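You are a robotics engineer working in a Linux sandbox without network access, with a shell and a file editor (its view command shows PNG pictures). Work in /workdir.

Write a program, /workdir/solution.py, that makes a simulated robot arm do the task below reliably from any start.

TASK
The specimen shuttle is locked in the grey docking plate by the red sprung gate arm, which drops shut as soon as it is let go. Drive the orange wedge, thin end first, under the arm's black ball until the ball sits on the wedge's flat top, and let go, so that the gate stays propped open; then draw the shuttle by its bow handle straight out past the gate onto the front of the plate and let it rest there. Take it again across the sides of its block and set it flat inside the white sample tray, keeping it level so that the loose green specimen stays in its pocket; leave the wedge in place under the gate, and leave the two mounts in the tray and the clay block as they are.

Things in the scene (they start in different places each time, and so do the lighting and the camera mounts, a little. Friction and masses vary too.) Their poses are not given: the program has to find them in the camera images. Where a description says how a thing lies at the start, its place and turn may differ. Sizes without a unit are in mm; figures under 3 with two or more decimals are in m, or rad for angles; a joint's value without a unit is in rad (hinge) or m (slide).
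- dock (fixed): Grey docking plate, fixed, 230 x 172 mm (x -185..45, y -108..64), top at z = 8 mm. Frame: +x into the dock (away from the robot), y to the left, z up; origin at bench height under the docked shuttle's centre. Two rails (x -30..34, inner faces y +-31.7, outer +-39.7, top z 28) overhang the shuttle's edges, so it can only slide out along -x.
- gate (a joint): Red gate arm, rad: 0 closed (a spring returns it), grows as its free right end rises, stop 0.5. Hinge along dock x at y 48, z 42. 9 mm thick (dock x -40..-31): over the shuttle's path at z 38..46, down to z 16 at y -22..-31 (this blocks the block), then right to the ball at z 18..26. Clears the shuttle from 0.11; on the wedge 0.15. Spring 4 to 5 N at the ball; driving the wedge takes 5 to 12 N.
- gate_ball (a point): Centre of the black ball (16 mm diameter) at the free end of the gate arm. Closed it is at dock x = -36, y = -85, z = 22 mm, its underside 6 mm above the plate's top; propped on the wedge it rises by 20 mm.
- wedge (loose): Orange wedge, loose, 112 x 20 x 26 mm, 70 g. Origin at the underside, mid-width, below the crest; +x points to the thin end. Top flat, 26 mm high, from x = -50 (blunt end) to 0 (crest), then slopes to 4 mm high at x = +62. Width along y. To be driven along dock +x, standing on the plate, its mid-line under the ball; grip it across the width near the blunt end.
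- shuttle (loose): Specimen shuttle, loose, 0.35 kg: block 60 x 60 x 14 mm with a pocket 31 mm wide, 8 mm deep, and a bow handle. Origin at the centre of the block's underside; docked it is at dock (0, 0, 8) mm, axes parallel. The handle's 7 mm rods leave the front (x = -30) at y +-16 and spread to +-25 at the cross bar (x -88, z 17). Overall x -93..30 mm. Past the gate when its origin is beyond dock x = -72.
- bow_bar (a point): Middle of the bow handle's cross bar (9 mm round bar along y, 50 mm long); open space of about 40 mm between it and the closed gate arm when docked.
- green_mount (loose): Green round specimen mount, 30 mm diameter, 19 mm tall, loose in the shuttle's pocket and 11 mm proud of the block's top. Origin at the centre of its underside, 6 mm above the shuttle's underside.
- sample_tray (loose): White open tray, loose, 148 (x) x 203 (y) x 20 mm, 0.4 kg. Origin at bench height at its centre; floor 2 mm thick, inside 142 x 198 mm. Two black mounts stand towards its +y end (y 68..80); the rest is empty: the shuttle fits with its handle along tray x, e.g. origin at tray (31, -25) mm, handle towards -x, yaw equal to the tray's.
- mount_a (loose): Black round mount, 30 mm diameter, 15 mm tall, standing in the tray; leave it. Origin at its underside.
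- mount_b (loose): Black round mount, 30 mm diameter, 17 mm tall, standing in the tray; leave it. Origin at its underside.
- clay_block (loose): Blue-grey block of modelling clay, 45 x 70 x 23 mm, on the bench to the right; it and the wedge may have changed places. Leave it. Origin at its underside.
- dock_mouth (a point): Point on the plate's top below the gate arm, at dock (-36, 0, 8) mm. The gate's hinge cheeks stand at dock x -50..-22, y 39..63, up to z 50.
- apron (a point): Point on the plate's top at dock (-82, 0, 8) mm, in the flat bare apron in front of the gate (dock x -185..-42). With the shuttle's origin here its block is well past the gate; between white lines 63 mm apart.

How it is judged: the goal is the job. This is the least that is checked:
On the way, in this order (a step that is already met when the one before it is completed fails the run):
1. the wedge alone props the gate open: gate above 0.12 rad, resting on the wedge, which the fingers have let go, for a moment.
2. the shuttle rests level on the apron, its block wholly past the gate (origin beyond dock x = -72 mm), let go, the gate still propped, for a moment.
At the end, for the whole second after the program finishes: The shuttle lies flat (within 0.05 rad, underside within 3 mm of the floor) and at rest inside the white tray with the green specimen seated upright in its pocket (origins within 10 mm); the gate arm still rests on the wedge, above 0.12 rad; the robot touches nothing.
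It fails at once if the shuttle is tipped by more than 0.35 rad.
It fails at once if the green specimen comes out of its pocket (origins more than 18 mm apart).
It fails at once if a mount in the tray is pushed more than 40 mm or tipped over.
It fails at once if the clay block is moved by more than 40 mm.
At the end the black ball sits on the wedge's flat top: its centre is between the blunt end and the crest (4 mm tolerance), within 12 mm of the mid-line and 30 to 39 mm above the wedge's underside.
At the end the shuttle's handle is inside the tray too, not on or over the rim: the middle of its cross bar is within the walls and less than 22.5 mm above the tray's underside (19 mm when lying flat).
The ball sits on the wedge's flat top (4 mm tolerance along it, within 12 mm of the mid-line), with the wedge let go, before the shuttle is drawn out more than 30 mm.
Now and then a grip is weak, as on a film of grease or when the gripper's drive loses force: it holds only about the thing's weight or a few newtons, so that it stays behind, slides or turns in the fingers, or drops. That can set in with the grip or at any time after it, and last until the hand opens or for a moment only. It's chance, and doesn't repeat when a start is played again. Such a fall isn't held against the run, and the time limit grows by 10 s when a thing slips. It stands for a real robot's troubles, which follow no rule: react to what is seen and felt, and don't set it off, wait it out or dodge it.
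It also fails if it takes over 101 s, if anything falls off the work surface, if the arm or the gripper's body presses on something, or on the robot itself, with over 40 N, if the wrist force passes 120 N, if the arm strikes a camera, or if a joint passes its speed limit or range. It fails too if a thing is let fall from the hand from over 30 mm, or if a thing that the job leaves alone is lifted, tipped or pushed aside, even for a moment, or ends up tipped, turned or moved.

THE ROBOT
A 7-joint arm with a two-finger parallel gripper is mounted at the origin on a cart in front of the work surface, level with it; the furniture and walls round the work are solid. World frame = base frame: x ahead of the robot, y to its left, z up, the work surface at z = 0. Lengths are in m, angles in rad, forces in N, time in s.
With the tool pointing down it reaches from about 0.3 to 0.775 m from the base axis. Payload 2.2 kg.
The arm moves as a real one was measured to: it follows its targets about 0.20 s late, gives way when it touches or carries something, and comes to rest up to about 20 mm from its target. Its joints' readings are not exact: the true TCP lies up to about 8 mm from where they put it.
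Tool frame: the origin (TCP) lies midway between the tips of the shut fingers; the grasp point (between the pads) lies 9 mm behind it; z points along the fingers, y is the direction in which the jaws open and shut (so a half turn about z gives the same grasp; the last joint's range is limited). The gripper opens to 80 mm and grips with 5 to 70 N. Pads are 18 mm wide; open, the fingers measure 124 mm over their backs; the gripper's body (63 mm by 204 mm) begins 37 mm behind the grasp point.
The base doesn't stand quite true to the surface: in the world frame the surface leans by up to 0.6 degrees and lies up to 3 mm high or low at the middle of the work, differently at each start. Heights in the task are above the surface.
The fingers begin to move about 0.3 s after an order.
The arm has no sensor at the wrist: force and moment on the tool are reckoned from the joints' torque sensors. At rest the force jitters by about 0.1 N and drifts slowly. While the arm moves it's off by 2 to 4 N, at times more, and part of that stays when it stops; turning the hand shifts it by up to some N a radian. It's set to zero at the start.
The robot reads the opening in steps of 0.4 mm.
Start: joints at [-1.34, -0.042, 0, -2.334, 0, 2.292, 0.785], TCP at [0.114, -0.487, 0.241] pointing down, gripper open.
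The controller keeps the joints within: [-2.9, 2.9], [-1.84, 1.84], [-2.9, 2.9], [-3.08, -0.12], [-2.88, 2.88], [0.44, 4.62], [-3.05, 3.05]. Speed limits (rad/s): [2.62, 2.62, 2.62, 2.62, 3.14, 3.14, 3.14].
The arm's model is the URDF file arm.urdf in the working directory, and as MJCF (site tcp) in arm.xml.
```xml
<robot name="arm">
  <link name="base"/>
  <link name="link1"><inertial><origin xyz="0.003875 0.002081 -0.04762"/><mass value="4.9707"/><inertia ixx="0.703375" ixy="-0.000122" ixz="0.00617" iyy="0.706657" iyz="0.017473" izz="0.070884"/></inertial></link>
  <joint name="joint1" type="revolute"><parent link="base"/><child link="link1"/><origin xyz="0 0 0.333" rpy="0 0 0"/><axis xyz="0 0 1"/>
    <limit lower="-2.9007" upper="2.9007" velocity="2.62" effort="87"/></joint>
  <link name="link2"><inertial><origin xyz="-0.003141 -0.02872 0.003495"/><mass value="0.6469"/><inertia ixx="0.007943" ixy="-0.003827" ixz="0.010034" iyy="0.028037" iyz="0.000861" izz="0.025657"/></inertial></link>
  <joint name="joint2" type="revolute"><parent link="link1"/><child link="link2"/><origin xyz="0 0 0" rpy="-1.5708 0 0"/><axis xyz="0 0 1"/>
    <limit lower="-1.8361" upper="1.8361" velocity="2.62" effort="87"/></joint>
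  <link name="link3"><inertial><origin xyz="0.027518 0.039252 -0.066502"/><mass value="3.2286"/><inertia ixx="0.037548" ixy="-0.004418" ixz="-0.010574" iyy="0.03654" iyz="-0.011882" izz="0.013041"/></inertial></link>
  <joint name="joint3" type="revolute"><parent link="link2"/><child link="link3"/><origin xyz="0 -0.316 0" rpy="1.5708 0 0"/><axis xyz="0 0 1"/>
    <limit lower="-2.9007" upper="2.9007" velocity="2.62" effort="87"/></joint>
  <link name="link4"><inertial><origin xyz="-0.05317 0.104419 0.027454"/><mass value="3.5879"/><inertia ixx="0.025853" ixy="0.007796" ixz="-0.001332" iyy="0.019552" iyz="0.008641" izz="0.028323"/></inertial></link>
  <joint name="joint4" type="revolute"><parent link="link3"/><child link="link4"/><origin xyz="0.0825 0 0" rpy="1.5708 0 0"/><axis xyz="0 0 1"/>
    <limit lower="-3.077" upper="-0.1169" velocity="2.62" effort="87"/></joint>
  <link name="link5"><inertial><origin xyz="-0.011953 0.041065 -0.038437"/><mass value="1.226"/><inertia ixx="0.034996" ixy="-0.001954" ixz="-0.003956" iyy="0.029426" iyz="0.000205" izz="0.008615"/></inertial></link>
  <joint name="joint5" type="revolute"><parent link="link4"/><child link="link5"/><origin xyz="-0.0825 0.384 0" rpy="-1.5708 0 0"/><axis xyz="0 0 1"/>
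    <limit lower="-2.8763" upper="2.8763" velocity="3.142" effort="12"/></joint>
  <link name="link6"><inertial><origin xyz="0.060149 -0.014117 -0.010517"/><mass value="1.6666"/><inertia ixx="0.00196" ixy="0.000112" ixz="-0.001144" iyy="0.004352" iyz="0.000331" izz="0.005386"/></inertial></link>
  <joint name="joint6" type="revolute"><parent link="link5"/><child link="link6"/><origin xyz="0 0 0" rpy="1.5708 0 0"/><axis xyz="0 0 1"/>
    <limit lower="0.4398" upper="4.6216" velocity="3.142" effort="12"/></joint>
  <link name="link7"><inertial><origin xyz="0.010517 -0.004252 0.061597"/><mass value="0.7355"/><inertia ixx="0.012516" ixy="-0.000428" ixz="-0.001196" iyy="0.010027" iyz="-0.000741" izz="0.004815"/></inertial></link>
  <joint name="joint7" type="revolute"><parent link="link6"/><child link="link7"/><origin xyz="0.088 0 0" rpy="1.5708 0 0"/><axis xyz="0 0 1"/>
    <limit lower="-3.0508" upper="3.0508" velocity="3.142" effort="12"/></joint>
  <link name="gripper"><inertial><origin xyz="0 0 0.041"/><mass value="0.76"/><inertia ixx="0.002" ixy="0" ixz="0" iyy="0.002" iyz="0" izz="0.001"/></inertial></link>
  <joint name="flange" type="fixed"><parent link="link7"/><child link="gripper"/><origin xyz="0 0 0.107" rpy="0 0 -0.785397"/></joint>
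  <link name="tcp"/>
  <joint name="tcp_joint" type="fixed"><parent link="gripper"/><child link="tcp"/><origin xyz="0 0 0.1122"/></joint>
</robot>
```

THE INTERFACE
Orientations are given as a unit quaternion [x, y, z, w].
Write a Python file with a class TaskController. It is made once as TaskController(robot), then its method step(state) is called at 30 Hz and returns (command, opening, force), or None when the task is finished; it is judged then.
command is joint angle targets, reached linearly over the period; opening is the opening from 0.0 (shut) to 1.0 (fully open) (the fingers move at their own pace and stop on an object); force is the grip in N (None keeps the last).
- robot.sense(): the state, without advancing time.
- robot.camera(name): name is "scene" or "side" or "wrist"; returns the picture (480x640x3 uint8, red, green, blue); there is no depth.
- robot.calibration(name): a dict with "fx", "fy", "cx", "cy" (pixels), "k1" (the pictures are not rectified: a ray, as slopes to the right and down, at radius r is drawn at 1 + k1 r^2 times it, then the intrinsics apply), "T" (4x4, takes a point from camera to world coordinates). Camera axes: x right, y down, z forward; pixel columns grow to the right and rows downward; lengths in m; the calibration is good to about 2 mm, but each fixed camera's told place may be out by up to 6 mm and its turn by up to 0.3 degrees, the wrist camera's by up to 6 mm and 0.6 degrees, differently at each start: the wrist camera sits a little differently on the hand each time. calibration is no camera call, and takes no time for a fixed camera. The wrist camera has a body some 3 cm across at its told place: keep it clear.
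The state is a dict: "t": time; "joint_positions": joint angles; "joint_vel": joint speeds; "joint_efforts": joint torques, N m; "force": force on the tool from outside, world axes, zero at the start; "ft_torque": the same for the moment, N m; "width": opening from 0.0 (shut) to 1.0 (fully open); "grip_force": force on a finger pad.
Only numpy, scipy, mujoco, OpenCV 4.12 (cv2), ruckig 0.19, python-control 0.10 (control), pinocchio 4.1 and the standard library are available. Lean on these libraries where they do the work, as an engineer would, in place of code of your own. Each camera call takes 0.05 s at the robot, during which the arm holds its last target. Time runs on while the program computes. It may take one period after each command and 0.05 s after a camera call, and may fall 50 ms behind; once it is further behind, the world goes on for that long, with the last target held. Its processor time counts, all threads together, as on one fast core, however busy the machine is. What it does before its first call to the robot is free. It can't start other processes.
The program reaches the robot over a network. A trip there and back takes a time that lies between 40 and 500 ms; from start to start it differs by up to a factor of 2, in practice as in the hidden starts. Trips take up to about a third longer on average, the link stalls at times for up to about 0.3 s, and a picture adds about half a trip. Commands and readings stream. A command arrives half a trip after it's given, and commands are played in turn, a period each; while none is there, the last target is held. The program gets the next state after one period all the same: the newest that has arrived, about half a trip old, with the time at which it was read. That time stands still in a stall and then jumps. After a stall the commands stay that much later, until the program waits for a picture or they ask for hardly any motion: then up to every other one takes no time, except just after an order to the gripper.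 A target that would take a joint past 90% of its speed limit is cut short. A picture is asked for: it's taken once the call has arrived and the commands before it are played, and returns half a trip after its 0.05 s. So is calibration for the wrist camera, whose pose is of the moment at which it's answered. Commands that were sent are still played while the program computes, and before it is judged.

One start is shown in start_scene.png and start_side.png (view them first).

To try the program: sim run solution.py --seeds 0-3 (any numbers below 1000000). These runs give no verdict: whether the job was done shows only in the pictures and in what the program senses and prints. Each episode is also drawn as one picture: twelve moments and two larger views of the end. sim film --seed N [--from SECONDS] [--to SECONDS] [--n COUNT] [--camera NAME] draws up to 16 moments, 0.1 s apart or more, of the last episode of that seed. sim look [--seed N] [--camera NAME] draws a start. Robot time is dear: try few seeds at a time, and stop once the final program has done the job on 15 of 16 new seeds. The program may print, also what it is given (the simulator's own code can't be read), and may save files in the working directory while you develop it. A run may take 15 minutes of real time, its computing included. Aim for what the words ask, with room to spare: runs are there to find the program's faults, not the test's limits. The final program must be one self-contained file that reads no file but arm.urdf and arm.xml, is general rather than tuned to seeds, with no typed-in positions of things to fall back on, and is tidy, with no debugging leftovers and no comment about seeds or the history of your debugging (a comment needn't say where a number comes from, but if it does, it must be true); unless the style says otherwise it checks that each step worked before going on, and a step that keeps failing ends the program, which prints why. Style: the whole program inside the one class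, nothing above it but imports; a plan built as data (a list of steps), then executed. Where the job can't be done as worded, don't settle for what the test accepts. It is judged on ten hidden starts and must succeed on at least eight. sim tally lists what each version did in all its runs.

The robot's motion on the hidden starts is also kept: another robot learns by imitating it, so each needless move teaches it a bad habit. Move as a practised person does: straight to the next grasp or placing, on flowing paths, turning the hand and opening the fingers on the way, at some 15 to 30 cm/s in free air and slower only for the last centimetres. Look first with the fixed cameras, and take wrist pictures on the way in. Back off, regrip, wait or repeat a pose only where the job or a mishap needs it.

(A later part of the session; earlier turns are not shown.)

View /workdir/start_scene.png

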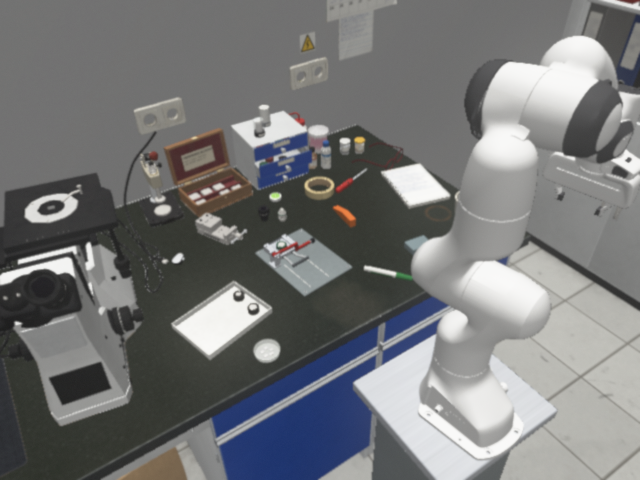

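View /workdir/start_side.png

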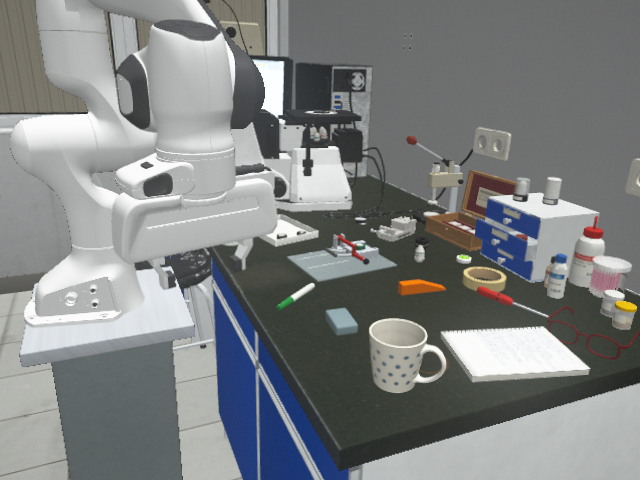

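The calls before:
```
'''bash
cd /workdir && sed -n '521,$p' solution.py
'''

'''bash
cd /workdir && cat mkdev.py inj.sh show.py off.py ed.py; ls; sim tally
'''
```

```text

    # ------------------------------------------------------------------ servo

    def start_servo(self, state):
        self.q_ref = np.array(state["joint_positions"])
        self.reference = np.r_[self.coordinates(self.kinematics(self.q_ref)[0]), self.q_ref[2]]
        self.v_ref, self.slip, self.trim, self.q_error = np.zeros((4, 7))
        self.load, self.load_felt, self.error = np.zeros((3, 3))
        self.free_trim = None  # the trim before contact; None in free air
        self.clock, self.delay, self.slack = state["t"], 0.3, 0.15
        self.history = deque([np.r_[self.clock, self.q_ref]], maxlen=60)

    def observe(self, state, after_picture=False):
        """Compares the arm with the reference as it was one delay ago, give or take the slack.

        A stall of the link makes the commands that much later, until the next picture.
        """
        gap = state["t"] - self.state["t"] if self.state else self.DT
        self.fresh = gap > 0
        if after_picture:
            self.slack = 0.15
        elif gap > 2.5 * self.DT:
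            self.slack = min(self.slack + gap, 0.6)
        self.state = state
        self.clock = max(self.clock, state["t"])
        history = np.array(self.history)
        times = state["t"] - self.delay + np.arange(-self.slack, 0.1, 0.005)
        past = np.array([np.interp(times, history[:, 0], column) for column in history.T[1:]]).T
        errors = past - state["joint_positions"]
        self.q_error = errors[np.argmin((errors ** 2) @ [1, 1, 1, 1, 0.2, 0.2, 0.05])]
        self.error = self.kinematics(state["joint_positions"])[1][:3] @ self.q_error

    def touch(self):
        if self.free_trim is None:
            self.free_trim = self.trim

    def relax(self):
        """Drops the expected load and what contact has wound up, and stays where the arm is."""
        if self.free_trim is not None:
            self.trim, self.free_trim = self.free_trim, None
            self.reference[:3] -= self.error
            change = self.inverse_kinematics(self.reference, self.q_ref) - self.q_ref
            self.q_ref = self.q_ref + change
            for past in self.history:
                past[1:] += change
        self.load = np.zeros(3)

    def servo(self):
        """Joint targets that make the soft arm follow the reference: model plus slow trim."""
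        q = self.inverse_kinematics(self.reference, self.q_ref)
        v = (q - self.q_ref) / self.DT
        self.data.qpos[:], self.data.qvel[:] = q, 0
        self.data.qacc[:] = 0
        mujoco.mj_inverse(self.model, self.data)
        gravity = self.data.qfrc_inverse.copy()
        self.data.qvel[:], self.data.qacc[:] = v, (v - self.v_ref) / self.DT
        mujoco.mj_inverse(self.model, self.data)
        inertial = self.data.qfrc_inverse - gravity
        self.q_ref, self.v_ref = q, v
        self.history.append(np.r_[self.clock, q])
        self.clock += self.DT

        hand, J = self.kinematics(q)
        flange = J.copy()
        flange[:3] += np.cross(J[3:].T, self.FLANGE_TO_TCP * hand[:3, 2]).T
        stiffness = np.diag(self.JOINT_STIFFNESS) + flange.T * self.FLANGE_STIFFNESS @ flange
        damping = np.diag(self.JOINT_DAMPING) + flange.T * self.FLANGE_DAMPING @ flange

        error = self.q_error.copy()
        if self.free_trim is not None:  # the surface decides the height
            error -= np.linalg.pinv(J)[:, 2] * np.clip(self.error[2], -0.003, 0.003)
        if self.fresh:
            gain = 1.2 / (1 + (np.linalg.norm(v) / 0.6) ** 2)
            self.trim = np.clip(self.trim + gain * self.DT * np.clip(error, -0.02, 0.02), -0.07, 0.07)
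        slip = np.where(abs(v) > 0.003, np.sign(v), 0.8 * np.clip(error / 0.002, -1, 1))
        self.slip += np.clip(slip - self.slip, -0.6, 0.6)
        self.load_felt += np.clip(self.load - self.load_felt, -0.8, 0.8)
        torque = damping @ v + inertial + self.FRICTION * self.slip - J[:3].T @ (self.SAG + self.load_felt)
        return np.clip(q + np.linalg.solve(stiffness, torque) + self.trim, self.JOINT_LOW, self.JOINT_HIGH)

    def kinematics(self, q):
        """The hand's pose and Jacobian."""
        self.data.qpos[:] = q
        mujoco.mj_kinematics(self.model, self.data)
        mujoco.mj_comPos(self.model, self.data)
        T, J = np.eye(4), np.zeros((6, 7))
        T[:3, :3] = self.data.site_xmat[0].reshape(3, 3) * [1, -1, -1]
        T[:3, 3] = self.data.site_xpos[0]
        mujoco.mj_jacSite(self.model, self.data, J[:3], J[3:], 0)
        return T, J

    def inverse_kinematics(self, x, q, iterations=3):
        """Joint angles near q for a reference: the hand's six coordinates and the elbow's swing.

        Damped, because the wrist is close to straight over the near end of the plate.
        """
        goal, elbow = self.pose(*x[:6]), np.eye(7)[2]
        weights = np.array([300, 300, 300, 40, 40, 40])
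        for _ in range(iterations):
            T, J = self.kinematics(q)
            miss = np.r_[x[:3] - T[:3, 3], Rotation.from_matrix(goal[:3, :3] @ T[:3, :3].T).as_rotvec()]
            rows = np.vstack([weights[:, None] * J, 4 * elbow, np.eye(7), np.eye(7)[4]])
            q = q + np.linalg.lstsq(rows, np.r_[weights * miss, 4 * (x[6] - q[2]), np.zeros(7), -q[4]], rcond=None)[0]
        return q

    def hand(self):
        return self.kinematics(self.state["joint_positions"])[0]

    def width(self):
        return self.state["width"] * self.STROKE

    # ------------------------------------------------------------------ poses

    @staticmethod
    def pose(x=0.0, y=0.0, z=0.0, yaw=0.0, pitch=0.0, roll=0.0):
        T = np.eye(4)
        T[:3, :3] = Rotation.from_euler("ZYX", [yaw, pitch, roll]).as_matrix()
        T[:3, 3] = x, y, z
        return T

    @staticmethod
    def coordinates(T):
        return np.r_[T[:3, 3], Rotation.from_matrix(T[:3, :3]).as_euler("ZYX")]

    @staticmethod
    def wrap(angle):
        return (angle + np.pi) % (2 * np.pi) - np.pi

    @staticmethod
    def at_height(T, z):
        T = T.copy()
        T[2, 3] = z
        return T

    def raised(self, T, by):
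        return self.at_height(T, T[2, 3] + by)

    def levelled(self, T):
        return self.pose(*self.coordinates(T)[:4])

    # ------------------------------------------------------------------ shapes

    def box(self, x, y, z):
        """Corners of a box, or of a face or an edge, from ranges in mm."""
        return np.array(list(itertools.product(x, y, z)), float) * self.MM

    def build_shapes(self):
        Shape, box, MM = self.Shape, self.box, self.MM
        angles = np.linspace(0, 2 * np.pi, 24, endpoint=False)
        ring = np.c_[np.cos(angles), np.sin(angles), 0 * angles]
        sphere = np.vstack([ring * np.cos(a) + [0, 0, np.sin(a)] for a in np.linspace(-1.4, 1.4, 11)])
        # The wedge and the specimen look a little smaller than their sizes: their edges are rounded.
        wedge = np.vstack([box((-49.8, 0), (-9.8, 9.8), (0.3, 25.7)), box((61.8,), (-9.8, 9.8), (0.3, 3.8))])
        specimen = np.vstack([14.7 * ring + [0, 0, z] for z in (14, 24.5)]) * MM
        bar = np.vstack([4.5 * sphere + [-88, y, 17] for y in (-25, 25)]) * MM
        self.wedge_shapes = [Shape(wedge, "orange", 1)]
        self.shuttle_shapes = [Shape(bar, "light", -1), Shape(specimen, "green", 1),
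                               Shape(box((-30, 30), (-30, 30), (14,)), "light", 0)]
        hoop = 3.5 * ring[:, ::-1]
        bends = np.array([(-34, 16, 7), (-52, 16, 7), (-84, 24, 16)])
        self.rod_shapes = [Shape(np.vstack([hoop + end * [1, side, 1] for end in bends[i:i + 2]]) * MM, "light", 0)
                           for side in (-1, 1) for i in (0, 1)]
        self.tray_shapes = [Shape(box((-74, 74), (-101.5, 101.5), (0, 20)), "solid", 1)]
        self.plate_shapes = [Shape(box((-185, 45), (-108, 64), (0, 8)), "light", 1)]
        lines = [Shape(box((-172, -52), (y - 0.8, y + 0.8), (8,)), "light", 1) for y in (-31.5, 31.5)]
        docked = [shape._replace(points=shape.points + [0, 0, self.PLATE_TOP]) for shape in self.shuttle_shapes[:2]]
        self.dock_shapes = self.plate_shapes + lines + docked

    def pad_shapes(self):
        """The faces of the finger pads that the wrist camera sees, in the hand's frame."""
        shapes = []
        for side in (-1, 1):
            y = side * (self.width() / self.MM / 2 + np.array([-0.5, 7.6, 8.6, 8.95]))
            top = self.box((-8.8, 8.8), y[[0, 1]], (18.5,))
            front = np.vstack([self.box((8.8,), y[[0, 2]], (18.5,)), self.box((8.1,), y[[0, 3]], (3.6,))])
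            shapes += [self.Shape(top, "light", 0), self.Shape(front, "light", 0)]
        return shapes

    def gripper_shapes(self):
        """What the fingers and the gripper's body hide from the wrist camera."""
        parts = [self.box((-20, 20), (-70, 70), (46,))]
        for side in (-1, 1):
            y = side * (self.width() / self.MM / 2 + np.array([-0.5, 7, 13, 27]))
            parts += [self.box((-9.5, 9.5), y[[0, 2]], (0, 19)),
                      np.vstack([self.box((-10, 10), y[1:3], (18,)), self.box((-12, 12), y[2:], (38, 46))])]
        return [self.Shape(part, None, 0) for part in parts]

    # ------------------------------------------------------------------ pictures

    def make_view(self, picture, calibration, T):
        r, g, b = cv2.split(cv2.GaussianBlur(picture.astype(np.float32), (0, 0), 0.7))
        total = r + g + b
        green = np.clip(4 * np.minimum(g - r - 3, 3 * np.minimum(g - b, b - r)) / (total + 40), 0, 0.45)
        patches = cv2.morphologyEx((green > 0.18).astype(np.uint8), cv2.MORPH_OPEN, np.ones((3, 3)))
        for patch in cv2.findContours(patches, cv2.RETR_EXTERNAL, cv2.CHAIN_APPROX_NONE)[0]:
            if 100 < len(patch) < 900:  # fill in the specimen's white middle
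                cv2.fillConvexPoly(green, cv2.convexHull(patch), 0.45)
        light = np.log(total + 90)
        channels = {"light": light,
                    "solid": np.clip(light - np.percentile(light[::4, ::4], 15) - 0.2, 0, 0.6),  # not bench
                    "orange": np.clip(np.minimum(r - b, 4 * np.minimum(r - g + 25, g - b)) / 200, 0, None),
                    "green": green}
        c = calibration
        return self.View(T, np.array([c["fx"], c["fy"]]), np.array([c["cx"], c["cy"]]), c["k1"],
                         channels, np.pad(np.ones((474, 634), np.uint8), 3))

    def fixed_view(self, name):
        calibration = self.robot.calibration(name)
        return self.make_view(self.robot.camera(name), calibration, np.array(calibration["T"]))

    def wrist_view(self, mask=True):
        picture = self.robot.camera("wrist")
        self.observe(self.robot.sense(), after_picture=True)
        view = self.make_view(picture, self.lens, self.hand() @ self.mount)
        return self.masked(view, self.gripper_shapes(), self.hand()) if mask else view

    def calibrate_wrist(self):
        """Corrects the told mount of the wrist camera by where it sees the finger pads."""
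        self.lens = self.robot.calibration("wrist")
        self.mount = np.linalg.inv(self.hand()) @ self.lens["T"]
        view, hand, pads = self.wrist_view(mask=False), self.hand(), self.pad_shapes()
        steps = np.linspace(-0.007, 0.007, 15)
        seen = self.search(pads, [hand], view, self.grid(steps, steps, steps[::2]), 2.0)
        seen, match = self.fit(pads, seen, view, (0.005, 0.005, 0.005, 0.004, 0.004, 0.004), reach=5)
        self.require(match > 0.4, "the finger pads are not seen")
        self.mount = np.linalg.inv(seen) @ view.T

    @staticmethod
    def project(view, T, points):
        to_camera = np.linalg.inv(view.T) @ T
        p = points @ to_camera[:3, :3].T + to_camera[:3, 3]
        slopes = np.clip(p[..., :2] / np.maximum(p[..., 2:], 0.01), -2.5, 2.5)
        return slopes * (1 + view.k1 * (slopes ** 2).sum(-1, keepdims=True)) * view.focal + view.centre

    def masked(self, view, shapes, T):
        """The view without the pixels that these shapes cover."""
        free = view.free.copy()
        for shape in shapes:
            hull = cv2.convexHull(self.project(view, T, shape.points).astype(np.int32))
            cv2.fillConvexPoly(free, hull, 0)
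            cv2.polylines(free, [hull], True, 0, 7)
        return view._replace(free=free)

    @staticmethod
    def sample(image, pixels):
        pixels = pixels.astype(np.float32).reshape(len(pixels), -1, 2)
        return cv2.remap(image, pixels, None, cv2.INTER_LINEAR, borderMode=cv2.BORDER_REPLICATE)

    def outline(self, shape, T, view, spacing):
        """Points along a shape's silhouette, with their outward normals in the picture."""
        pixels = self.project(view, T, shape.points)
        corners = cv2.convexHull(pixels.astype(np.float32), returnPoints=False)[:, 0]
        following = np.roll(corners, -1)
        sides = pixels[following] - pixels[corners]
        lengths = np.linalg.norm(sides, axis=1) + 1e-9
        ends = np.cumsum(lengths)
        along = np.arange(min(spacing, ends[-1]) / 2, ends[-1], spacing)
        side = np.searchsorted(ends, along)
        share = (1 - (ends[side] - along) / lengths[side])[:, None]
        points = (1 - share) * shape.points[corners[side]] + share * shape.points[following[side]]
        return points, sides[side][:, ::-1] * [1, -1] / lengths[side, None]

    def contrast(self, shapes, T, view, shifts, gap):
        """How well the outline parts inside from outside, for each shift of T in the world.

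        Each of a shape's four sides counts alike, however much of it is in view.
        """
        score = np.zeros(len(shifts))
        for shape in shapes:
            points, normals = self.outline(shape, T, view, 2.5 * gap)
            pixels = self.project(view, T, points + (shifts @ T[:3, :3])[:, None])
            image = view.channels[shape.channel]
            step = self.sample(image, pixels - gap * normals) - self.sample(image, pixels + gap * normals)
            step = shape.sign * step if shape.sign else 0.6 * abs(step)
            seen = self.sample(view.free, pixels).astype(float)
            sides = np.eye(4)[np.round(np.arctan2(*normals.T) / (np.pi / 2)).astype(int) % 4]
            score += ((np.tanh(step / 0.5) * seen) @ sides / (seen @ sides + 4)).mean(1)
        return score

    def search(self, shapes, poses, view, shifts, gap):
        """The shifted pose whose outline has most contrast."""
        scores = np.array([self.contrast(shapes, T, view, shifts, gap) for T in poses])
        scores -= 1.0 * np.linalg.norm(shifts, axis=1)  # stay put along a line that the picture leaves open
        which, shift = np.unravel_index(scores.argmax(), scores.shape)
        return self.pose(*shifts[shift]) @ poses[which]

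    @staticmethod
    def grid(*axes):
        return np.stack(np.meshgrid(*axes), -1).reshape(-1, 3)

    def fit(self, shapes, T, view, sigma, reach=8):
        """Pulls the outline onto the picture's edges, against a prior of spread sigma about T.

        Returns the pose and the share of the visible outline that lies on an edge.
        """
        x, match = np.zeros(6), 0.0
        prior = np.diag(1 / np.square(sigma))
        tolerance = max(1.5, 0.0008 * view.focal[0] / np.linalg.norm(view.T[:3, 3] - T[:3, 3]))
        close = int(tolerance) + 2
        for radius in (reach, reach, max(reach // 2, close), close, close):
            pose = T @ self.pose(*x)
            offsets = np.arange(-radius - 1, radius + 1.5, 0.5)
            found = []
            for shape in shapes:
                points, normals = self.outline(shape, pose, view, 4.0)
                pixels = self.project(view, pose, points)
                lines = pixels[:, None] + offsets[:, None] * normals[:, None]
                profile = self.sample(view.channels[shape.channel], lines)
                edge = profile[:, :-4] - profile[:, 4:]
                edge = shape.sign * edge if shape.sign else abs(edge)
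                peak = np.clip(edge.argmax(1), 1, edge.shape[1] - 2)
                before, top, after = (edge[np.arange(len(peak)), peak + k] for k in (-1, 0, 1))
                miss = offsets[peak + 2] + 0.25 * np.clip(
                    (after - before) / np.maximum(2 * top - before - after, 1e-6), -2, 2)
                visible = self.sample(view.free, pixels)[:, 0] > 0
                found.append(np.c_[points, normals, miss, top > 0.04][visible])
            found = np.vstack(found)
            if len(found) < 12:
                return pose, 0.0
            points, normals, miss, sharp = found[:, :3], found[:, 3:5], found[:, 5], found[:, 6]
            pixels = self.project(view, pose, points)
            J = np.stack([((self.project(view, T @ self.pose(*(x + 1e-5 * d)), points) - pixels) * normals).sum(1)
                          for d in np.eye(6)], 1) / 1e-5
            change = np.zeros(6)
            for _ in range(4):
                weight = 0.2 * sharp / (1 + ((miss - J @ change) / (0.25 * radius)) ** 2)
                change = np.linalg.solve(J.T * weight @ J + prior, J.T @ (weight * miss) - prior @ x)
            x += change
            match = np.mean(sharp * (abs(miss - J @ change) < tolerance))
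        return T @ self.pose(*x), match

    def locate(self, shapes, T, view, span, turn=0.0):
        """Searches for a thing lying level within span (m) and turn (rad) of T."""
        scale = view.focal[0] / np.linalg.norm(view.T[:3, 3] - T[:3, 3])
        count = int(np.clip(np.ceil(span * scale / 6), 1, 12))
        steps = np.linspace(-span, span, 2 * count + 1)
        poses = [T @ self.pose(yaw=yaw) for yaw in np.linspace(-turn, turn, 2 * round(turn / 0.05) + 1)]
        return self.search(shapes, poses, view, self.grid(steps, steps, [0]), max(5.0, 0.7 * scale * span / count))

    # ------------------------------------------------------------------ finding things

    def find_dock_and_tray(self, view):
        """Matches both rectangles in a top view of the reachable bench."""
        cell = 0.005
        xs, ys = np.arange(0.15, 0.95, cell), np.arange(-0.75, 0.75, cell)
        ground = np.stack([*np.meshgrid(xs, ys), np.full((len(ys), len(xs)), self.PLATE_TOP)], -1)
        top = self.sample(view.channels["light"], self.project(view, np.eye(4), ground))
        radius = np.linalg.norm(ground[..., :2], axis=-1)
        reachable = (radius > self.REACH[0]) & (radius < self.REACH[1])
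        bench = np.percentile(top[reachable], 25)
        bright = (top > bench + 0.45).astype(np.float32)
        u, v = np.meshgrid(*2 * [np.arange(-34, 35) * cell])

        def best_rectangle(length, width, yaws, allowed):
            best = (-np.inf, None)
            for yaw in yaws:
                beyond = np.maximum(abs(u * np.cos(yaw) + v * np.sin(yaw)) - length / 2,
                                    abs(v * np.cos(yaw) - u * np.sin(yaw)) - width / 2)
                inside, around = beyond < 0, (beyond > 0.005) & (beyond < 0.02)
                score = cv2.filter2D(bright, -1, inside / inside.sum() - around / around.sum()) * allowed
                if score.max() > best[0]:
                    best = (score.max(), self.pose(*ground.reshape(-1, 3)[score.argmax(), :2], 0, yaw))
            self.require(best[0] > 0.55, "the dock or the tray is not seen")
            return best[1]

        def lightness(T, y):
            strip = self.box(np.arange(-55, 56, 3), (y - 8, y, y + 8), (8,))
            return self.sample(view.channels["light"], self.project(view, T, strip)).mean()

        whiteness = cv2.blur(top, (21, 21))
        white = whiteness > whiteness[reachable & (cv2.blur(bright, (25, 25)) > 0.9)].max() - 0.15
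        flat = (0.01, 0.01, 1e-4, 0.1, 1e-4, 1e-4)
        tray = best_rectangle(0.155, 0.21, np.arange(0, np.pi, 0.1), reachable & white)
        tray, _ = self.fit(self.tray_shapes, tray, view, flat, reach=4)
        if lightness(tray, -74) < lightness(tray, 74):  # the black mounts mark the +y end
            tray = tray @ self.pose(yaw=np.pi)
        elsewhere = np.linalg.norm(ground[..., :2] - tray[:2, 3], axis=-1) > 0.14
        plate = best_rectangle(0.23, 0.172, np.arange(-0.7, 0.71, 0.07), reachable & elsewhere)
        dock, _ = self.fit(self.plate_shapes, plate @ self.pose(0.070, 0.022), view, flat, reach=4)
        return dock, tray

    def spot(self, view, channel, level, z):
        """Where, at height z within reach, the largest patch of a colour is; None if there is none."""
        mask = (view.channels[channel] > level).astype(np.uint8) * view.free
        _, _, stats, centres = cv2.connectedComponentsWithStats(mask)
        for label in 1 + np.argsort(-stats[1:, cv2.CC_STAT_AREA])[:8]:
            ray = view.T[:3, :3] @ [*((centres[label] - view.centre) / view.focal), 1]
            spot = (view.T[:3, 3] + ray * (z - view.T[2, 3]) / ray[2])[:2]
            if stats[label, cv2.CC_STAT_AREA] > 20 and self.REACH[0] < np.linalg.norm(spot) < self.REACH[1]:
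                return spot
        return None

    def find_wedge(self, views, z=0.0, gap=2.0):
        """Tries every yaw round the orange patch; the views need only agree to a centimetre."""
        spots = [spot for view in views if (spot := self.spot(view, "orange", 0.5, z + 0.013)) is not None]
        self.require(spots, "the wedge is not seen")
        steps = np.linspace(-0.056, 0.056, 29)
        shifts = self.grid(steps, steps, [0])
        turned = [self.pose(*np.mean(spots, 0), z, yaw) for yaw in np.arange(0, 2 * np.pi, np.pi / 18)]
        scores = np.array([[self.contrast(self.wedge_shapes, T, view, shifts, gap) for T in turned]
                           for view in views]).reshape(len(views), len(turned), len(steps), len(steps))
        lenient = maximum_filter(scores, (1, 1, 7, 7))
        votes = (scores + lenient.sum(0) - lenient).reshape(len(views), len(turned), -1)
        found = []
        for view, vote in zip(views, votes):
            turn, shift = np.unravel_index(vote.argmax(), vote.shape)
            found.append(self.fit(self.wedge_shapes, self.pose(*shifts[shift]) @ turned[turn], view,
                                  (0.006, 0.006, 1e-4, 0.1, 1e-4, 1e-4), reach=round(2 * gap)))
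        return max(found, key=lambda result: result[1])[0]

    def fit_resting(self, shapes, T, view, height_spread):
        """Fits a thing as lying level, or as leaning on something if that matches clearly better."""
        level = self.fit(shapes, T, view, (0.01, 0.01, height_spread, 0.1, 0.006, 0.006), 12)
        leaning = (T, 0.0)
        for reach in (16, 8):
            leaning = self.fit(shapes, leaning[0], view, (0.01, 0.01, 0.008, 0.1, 0.15, 0.15), reach)
        return leaning if leaning[1] > level[1] + 0.15 else level

    def fit_on_plate(self, shapes, T, view, span):
        """Finds a thing that stands on the dock's plate near T."""
        x, y, _, yaw, _, _ = self.coordinates(np.linalg.inv(self.dock) @ T)
        guess = self.locate(shapes, self.dock @ self.pose(x, y, self.PLATE_TOP, yaw), view, span)
        return self.fit(shapes, guess, view, (0.005, 0.005, 0.0005, 0.03, 0.003, 0.003))

    def see_wedge(self, view):
        shapes = self.wedge_shapes
        guess = self.locate(shapes, self.levelled(self.wedge), view, self.SURVEY_ERROR, 0.15)
        pose, match = self.fit_resting(shapes, guess, view, 0.006)
        if match < 0.8:
            anew = self.fit_resting(shapes, self.find_wedge([view], self.wedge[2, 3], gap=6.0), view, 0.006)
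            pose, match = max((pose, match), anew, key=lambda result: result[1])
        self.require(match > 0.6 and pose[2, 2] > np.cos(0.45), "no upright wedge is seen from the wrist")
        self.wedge = pose

    def see_dock(self, view, span):
        """The dock with the shuttle in it. Its long edges settle the heading, a second pass the rest."""
        pose = self.levelled(self.dock)
        for _ in range(2):
            guess = self.locate(self.dock_shapes, self.levelled(pose), view, span)
            pose, match = self.fit(self.dock_shapes, guess, view, (0.01, 0.01, 0.005, 0.05, 0.008, 0.008), 12)
        self.require(match > 0.5, "the dock is not seen from the wrist")
        self.dock = pose

    def see_tray(self, view, span):
        guess = self.locate(self.tray_shapes, self.levelled(self.tray), view, span)
        pose, match = self.fit(self.tray_shapes, guess, view, (0.01, 0.01, 0.001, 0.05, 0.005, 0.005), 12)
        self.require(match > 0.65, "the tray is not seen from the wrist")
        self.tray = pose

    def see_shuttle_on_plate(self, view):
        """In the dock the rails hide the block's edges; drawn out, the bar is lost against the bench."""
        under_rails = (np.linalg.inv(self.dock) @ self.shuttle)[0, 3] > -0.06
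        shapes = self.shuttle_shapes[:2] if under_rails else self.shuttle_shapes[1:]
        pose, match = self.fit_on_plate(shapes, self.shuttle, view, 0.008)
        self.require(match > 0.4, "the shuttle is not where it should be")
        self.shuttle = pose

    def over_plate(self, x, y):
        x, y, _, _ = np.linalg.inv(self.dock) @ [x, y, self.dock[2, 3], 1]
        return -0.185 < x < 0.045 and -0.108 < y < 0.064

    def support_height(self, x, y):
        """The height of whatever is under a point: the plate, the tray's floor or the bench."""
        if self.over_plate(x, y):
            return self.dock[2, 3] + self.PLATE_TOP
        x, y, _, _ = np.linalg.inv(self.tray) @ [x, y, self.tray[2, 3], 1]
        return self.tray[2, 3] + self.TRAY_FLOOR if abs(x) < 0.074 and abs(y) < 0.1015 else self.dock[2, 3]

    def see_shuttle(self, view, turn):
        """Finds the shuttle by its green specimen, within turn (rad) of its last heading."""
        spot = self.spot(view, "green", 0.25, self.shuttle[2, 3] + 0.022)
        self.require(spot is not None, "the specimen is not seen from the wrist")
        guess = self.pose(*spot, self.support_height(*spot), self.coordinates(self.shuttle)[3])
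        shapes = self.shuttle_shapes + self.rod_shapes
        pose, match = self.fit_resting(shapes, self.locate(shapes, guess, view, 0.009, turn), view, 0.001)
        self.require(match > 0.35, "the shuttle is not seen from the wrist")
        self.shuttle = pose

    def see_in_hand(self, shapes, view):
        """Measures how the thing sits between the pads: as taken, unless it has clearly slid or pitched."""
        hand = self.hand()
        pose, match = self.fit(shapes, hand @ self.in_hand, view, (0.002, 0.001, 0.002, 0.01, 0.004, 0.004), 10)
        if match < 0.9:
            poses = [hand @ self.pose(z=0.009, pitch=pitch) @ self.pose(z=-0.009) @ self.in_hand
                     for pitch in np.linspace(-0.3, 0.4, 15)]
            shifts = self.grid(np.linspace(-0.012, 0.012, 13), [0], np.linspace(-0.012, 0.002, 8)) @ hand[:3, :3].T
            for guess in (pose, self.search(shapes, poses, view, shifts, 5.0)):
                anew = self.fit(shapes, guess, view, (0.004, 0.001, 0.003, 0.01, 0.06, 0.004))
                pose, match = anew if anew[1] > match + 0.1 else (pose, match)
        if match > 0.35:
            self.in_hand = np.linalg.inv(hand) @ pose
        return match > 0.35
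```

```text
s=open('solution.py').read()
s+='''

import pickle,time
Base=TaskController
class Spy:
    def __init__(s,r): s.r=r;s.pics=[];s.cal={}
    def sense(s): return s.r.sense()
    def calibration(s,n): s.cal[n]=s.r.calibration(n);return s.cal[n]
    def camera(s,n):
        im=s.r.camera(n);s.pics.append((n,im,s.r.sense(),[]));return im
class TaskController(Base):
    def __init__(s,r):
        super().__init__(Spy(r));s.log=[];s.name=''
        def named(n,f):
            def g():
                s.name=n;s.marks.append((n,round(s.clock,1)));yield from f()
            return g if f else None
        s.marks=[];s.plan=[p._replace(action=named(p.name,p.action),recover=named('recover',p.recover)) for p in s.plan]
        INJECT(s)
    def fit(s,shapes,T,view,sigma,reach=8):
        r=super().fit(shapes,T,view,sigma,reach);s.robot.pics[-1][3].append((s.name,[tuple(x) for x in shapes],T,r,view.T));return r
    def step(s,st):
        try: o=super().step(st)
        except Exception:
            import traceback;print(traceback.format_exc());o=None
        if o is None:
            f=f'data/r{time.time():.3f}.pkl';print(f,' '.join(f'{n}@{t}' for n,t in s.marks));REPORT(s)
            pickle.dump((s.log,s.robot.pics,s.robot.cal,s.mount),open(f,'wb'))
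        else: s.log.append(dict(st=st,qc=o[0],op=o[1],ref=s.reference.copy(),qr=s.q_ref,err=s.error,trim=s.trim,name=s.name,clock=s.clock,load=s.load_felt.copy(),delay=s.delay))
        return o
def INJECT(s): pass
def REPORT(s):
    I=np.linalg.inv
    try:
        print('ball in wedge',(I(s.wedge)@s.dock@[*s.BALL,1])[:3].round(4)*1e3,'shuttle vs place',(s.coordinates(I(s.tray@s.place)@s.shuttle)*1e3).round(1))
    except Exception: pass
    g=[(round(l['st']['t'],1),l['name'],round(l['st']['grip_force'],1)) for l in s.log if l['name'] in('carry wedge','drive wedge','draw shuttle','carry shuttle','set shuttle down') and l['st']['grip_force']<20 and l['st']['width']*.08>l['op']*.08+.005]
    if g: print('weak',g[0],g[-1])
    print('max err',{n:round(float(max(np.linalg.norm(l['err']) for l in s.log if l['name']==n))*1e3,1) for n in dict(s.marks) if any(l['name']==n for l in s.log)}.values())
'''
import sys
if len(sys.argv)>1: s+=open(sys.argv[1]).read()
open('dev.py','w').write(s)
# usage: inj.sh name seed "[(step,start,dur,opening_mm),...]"
cat > inj_$1.txt <<F
EV=$3
def INJECT(s):
    base=Base.step;t0={}
    def step(self,st):
        o=base(self,st)
        if o is None: return o
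        t0.setdefault(self.name,self.clock)
        for n,a,d,w in EV:
            if n in t0 and a<=self.clock-t0[n]<a+d: o=(o[0],max(w/80,o[1]),o[2])
        return o
    Base.step=step
F
python mkdev.py inj_$1.txt; cp dev.py dev_$1.py; sim run dev_$1.py --seeds $2 | grep -v "1 run"
from off import *
import sys,matplotlib; matplotlib.use('Agg'); import matplotlib.pyplot as plt
a=sys.argv[1];f=sorted(glob.glob('data/r*'))[int(a)] if len(a)<5 else a
log,pics,cal,mount=pickle.load(open(f,'rb'));c=C(None);print(f,log[-1]['delay'])
o=[]
for n,im,st,fits in pics:
    if n!='wrist' or not fits: continue
    for name,sh,T,(P,m),VT in fits:
        v=c.make_view(im,cal[n],VT);print(round(st['t'],1),name,len(sh),sh[0][1],c.coordinates(P)*1e3,round(m,2))
    for name,sh,T,(P,m),VT in fits:
        v=c.make_view(im,cal[n],VT)
        for s in sh:
            for u in c.project(v,P,c.outline(c.Shape(*s),P,v,7)[0]): im=cv2.circle(im.copy(),tuple(np.round(u).astype(int).tolist()),1,(255,0,255),-1)
    o.append(im)
sheet(o[1:],3)
t=np.array([l['st']['t'] for l in log]);G=lambda k:np.array([l[k] for l in log]);S=lambda k:np.array([l['st'][k] for l in log])
P=np.array([c.coordinates(c.kinematics(q)[0]) for q in S('joint_positions')])
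fig,a=plt.subplots(7,1,figsize=(18,15),sharex=True)
a[0].plot(t,G('err')*1e3);a[0].set_ylim(-12,12);a[1].plot(t,P[:,2]*1e3,t,G('ref')[:,2]*1e3);a[1].set_ylim(0,110);a[2].plot(t,G('trim'));a[3].plot(t,S('force'));a[4].plot(t,S('width')*80,t,G('op')*80,t,S('grip_force'))
a[5].plot(t[1:],np.linalg.norm(np.diff(P[:,:3],axis=0),axis=1)/np.maximum(np.diff(t),.02));a[6].plot(t,(G('ref')[:,3:6]-P[:,3:]+np.pi)%(2*np.pi)-np.pi);a[6].set_ylim(-.05,.05)
for x in a:x.grid()
for i in range(1,len(t)):
    if log[i]['name']!=log[i-1]['name']:
        for x in a:x.axvline(t[i],c='k',lw=.5)
        a[1].text(t[i],100-8*(i%3),log[i]['name'])
plt.tight_layout();plt.savefig('d.png',dpi=90)
import pickle,glob,cv2,numpy as np,time
from solution import TaskController as C
np.set_printoptions(precision=4,suppress=True,linewidth=160)
class R:
    def __init__(s,d,st): s.d=d;s.st=st
    def sense(s): return s.st
    def camera(s,n): return s.d[n][0]
    def calibration(s,n): return s.d[n][1]
def make(d,st):
    c=C(R(d,st));c.start_servo(st);c.observe(st);return c
def draw(c,im,view,items,k=1):
    im=cv2.resize(im,None,fx=k,fy=k,interpolation=cv2.INTER_CUBIC)
    for shapes,T in items:
        for s in shapes:
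            p,_=c.outline(s,T,view,4/k**.5)
            for u in c.project(view,T,p):
                ok=c.sample(view.free,u[None])[0,0]
                cv2.circle(im,tuple(np.round((u+.5)*k-.5).astype(int).tolist()),1 if k>1 else 0,(255,0,255) if ok else (0,0,255),-1)
    return im
def sheet(o,n,f='m.png'):
    o=list(o)
    while len(o)%n:o.append(o[0]*0)
    cv2.imwrite(f,np.vstack([np.hstack(o[i:i+n]) for i in range(0,len(o),n)])[...,::-1])
def sub(*pairs):
    s=open('/workdir/solution.py').read()
    for a,b in pairs:
        assert s.count(a)==1,(s.count(a),a)
        s=s.replace(a,b)
    open('/workdir/solution.py','w').write(s)
def meth(name,new):
    import re
    s=open('/workdir/solution.py').read()
    m=re.search(r'    def %s\(.*?\n(?=\n    (def |@|# ---)|\Z)'%name,s,re.S)
    open('/workdir/solution.py','w').write(s[:m.start()]+new.strip('\n')+'\n'+s[m.end():])
arm.urdf
arm.xml
cap0.py
cap1.py
d.png
d3.png
d5.png
data
dev.py
dev_a.py
dev_b.py
dev_c.py
dyn.py
ed.py
fit.py
fit2.py
inj.sh
inj_a.txt
inj_b.txt
inj_c.txt
m.png
m2.png
m3.png
mkdev.py
off.py
old
ortho.py
pics
scene.png
show.py
side.png
solution.py
start_scene.png
start_side.png
t1.py
t10.py
t11.py
t12.py
t2.py
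t3.py
t4.py
t4b.py
t5.py
t6.py
t7.py
t8.py
t9.py
w0.png
w1.png
version 1, cap0.py: 12 runs, on seeds 0-11; peak wrist force 0 N, highest fall 0 mm, largest shift of a thing to be left alone 0 mm
version 2, cap1.py: 2 runs, on seeds 0-1; peak wrist force 1 N, highest fall 0 mm, largest shift of a thing to be left alone 0 mm
version 3, dev.py: 1 runs, on seeds 0; peak wrist force 10 N, highest fall 0 mm, largest shift of a thing to be left alone 2 mm
version 4, dev.py: 4 runs, on seeds 1-4; peak wrist force 38 N, highest fall 0 mm, largest shift of a thing to be left alone 0 mm
version 5, dev.py: 6 runs, on seeds 3,5-8,11; peak wrist force 16 N, highest fall 1017 mm, largest shift of a thing to be left alone 0 mm
version 6, dev.py: 6 runs, on seeds 3,5,8-10,12; peak wrist force 19 N, highest fall 0 mm, largest shift of a thing to be left alone 0 mm
version 7, dev_a.py: 1 runs, on seeds 13; peak wrist force 2 N, highest fall 16 mm, largest shift of a thing to be left alone 0 mm
version 8, dev_b.py: 1 runs, on seeds 14; peak wrist force 30 N, highest fall 2 mm, largest shift of a thing to be left alone 0 mm
version 9, dev_c.py: 1 runs, on seeds 15; peak wrist force 6 N, highest fall 15 mm, largest shift of a thing to be left alone 0 mm
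The program as it stands hasn't run.
```

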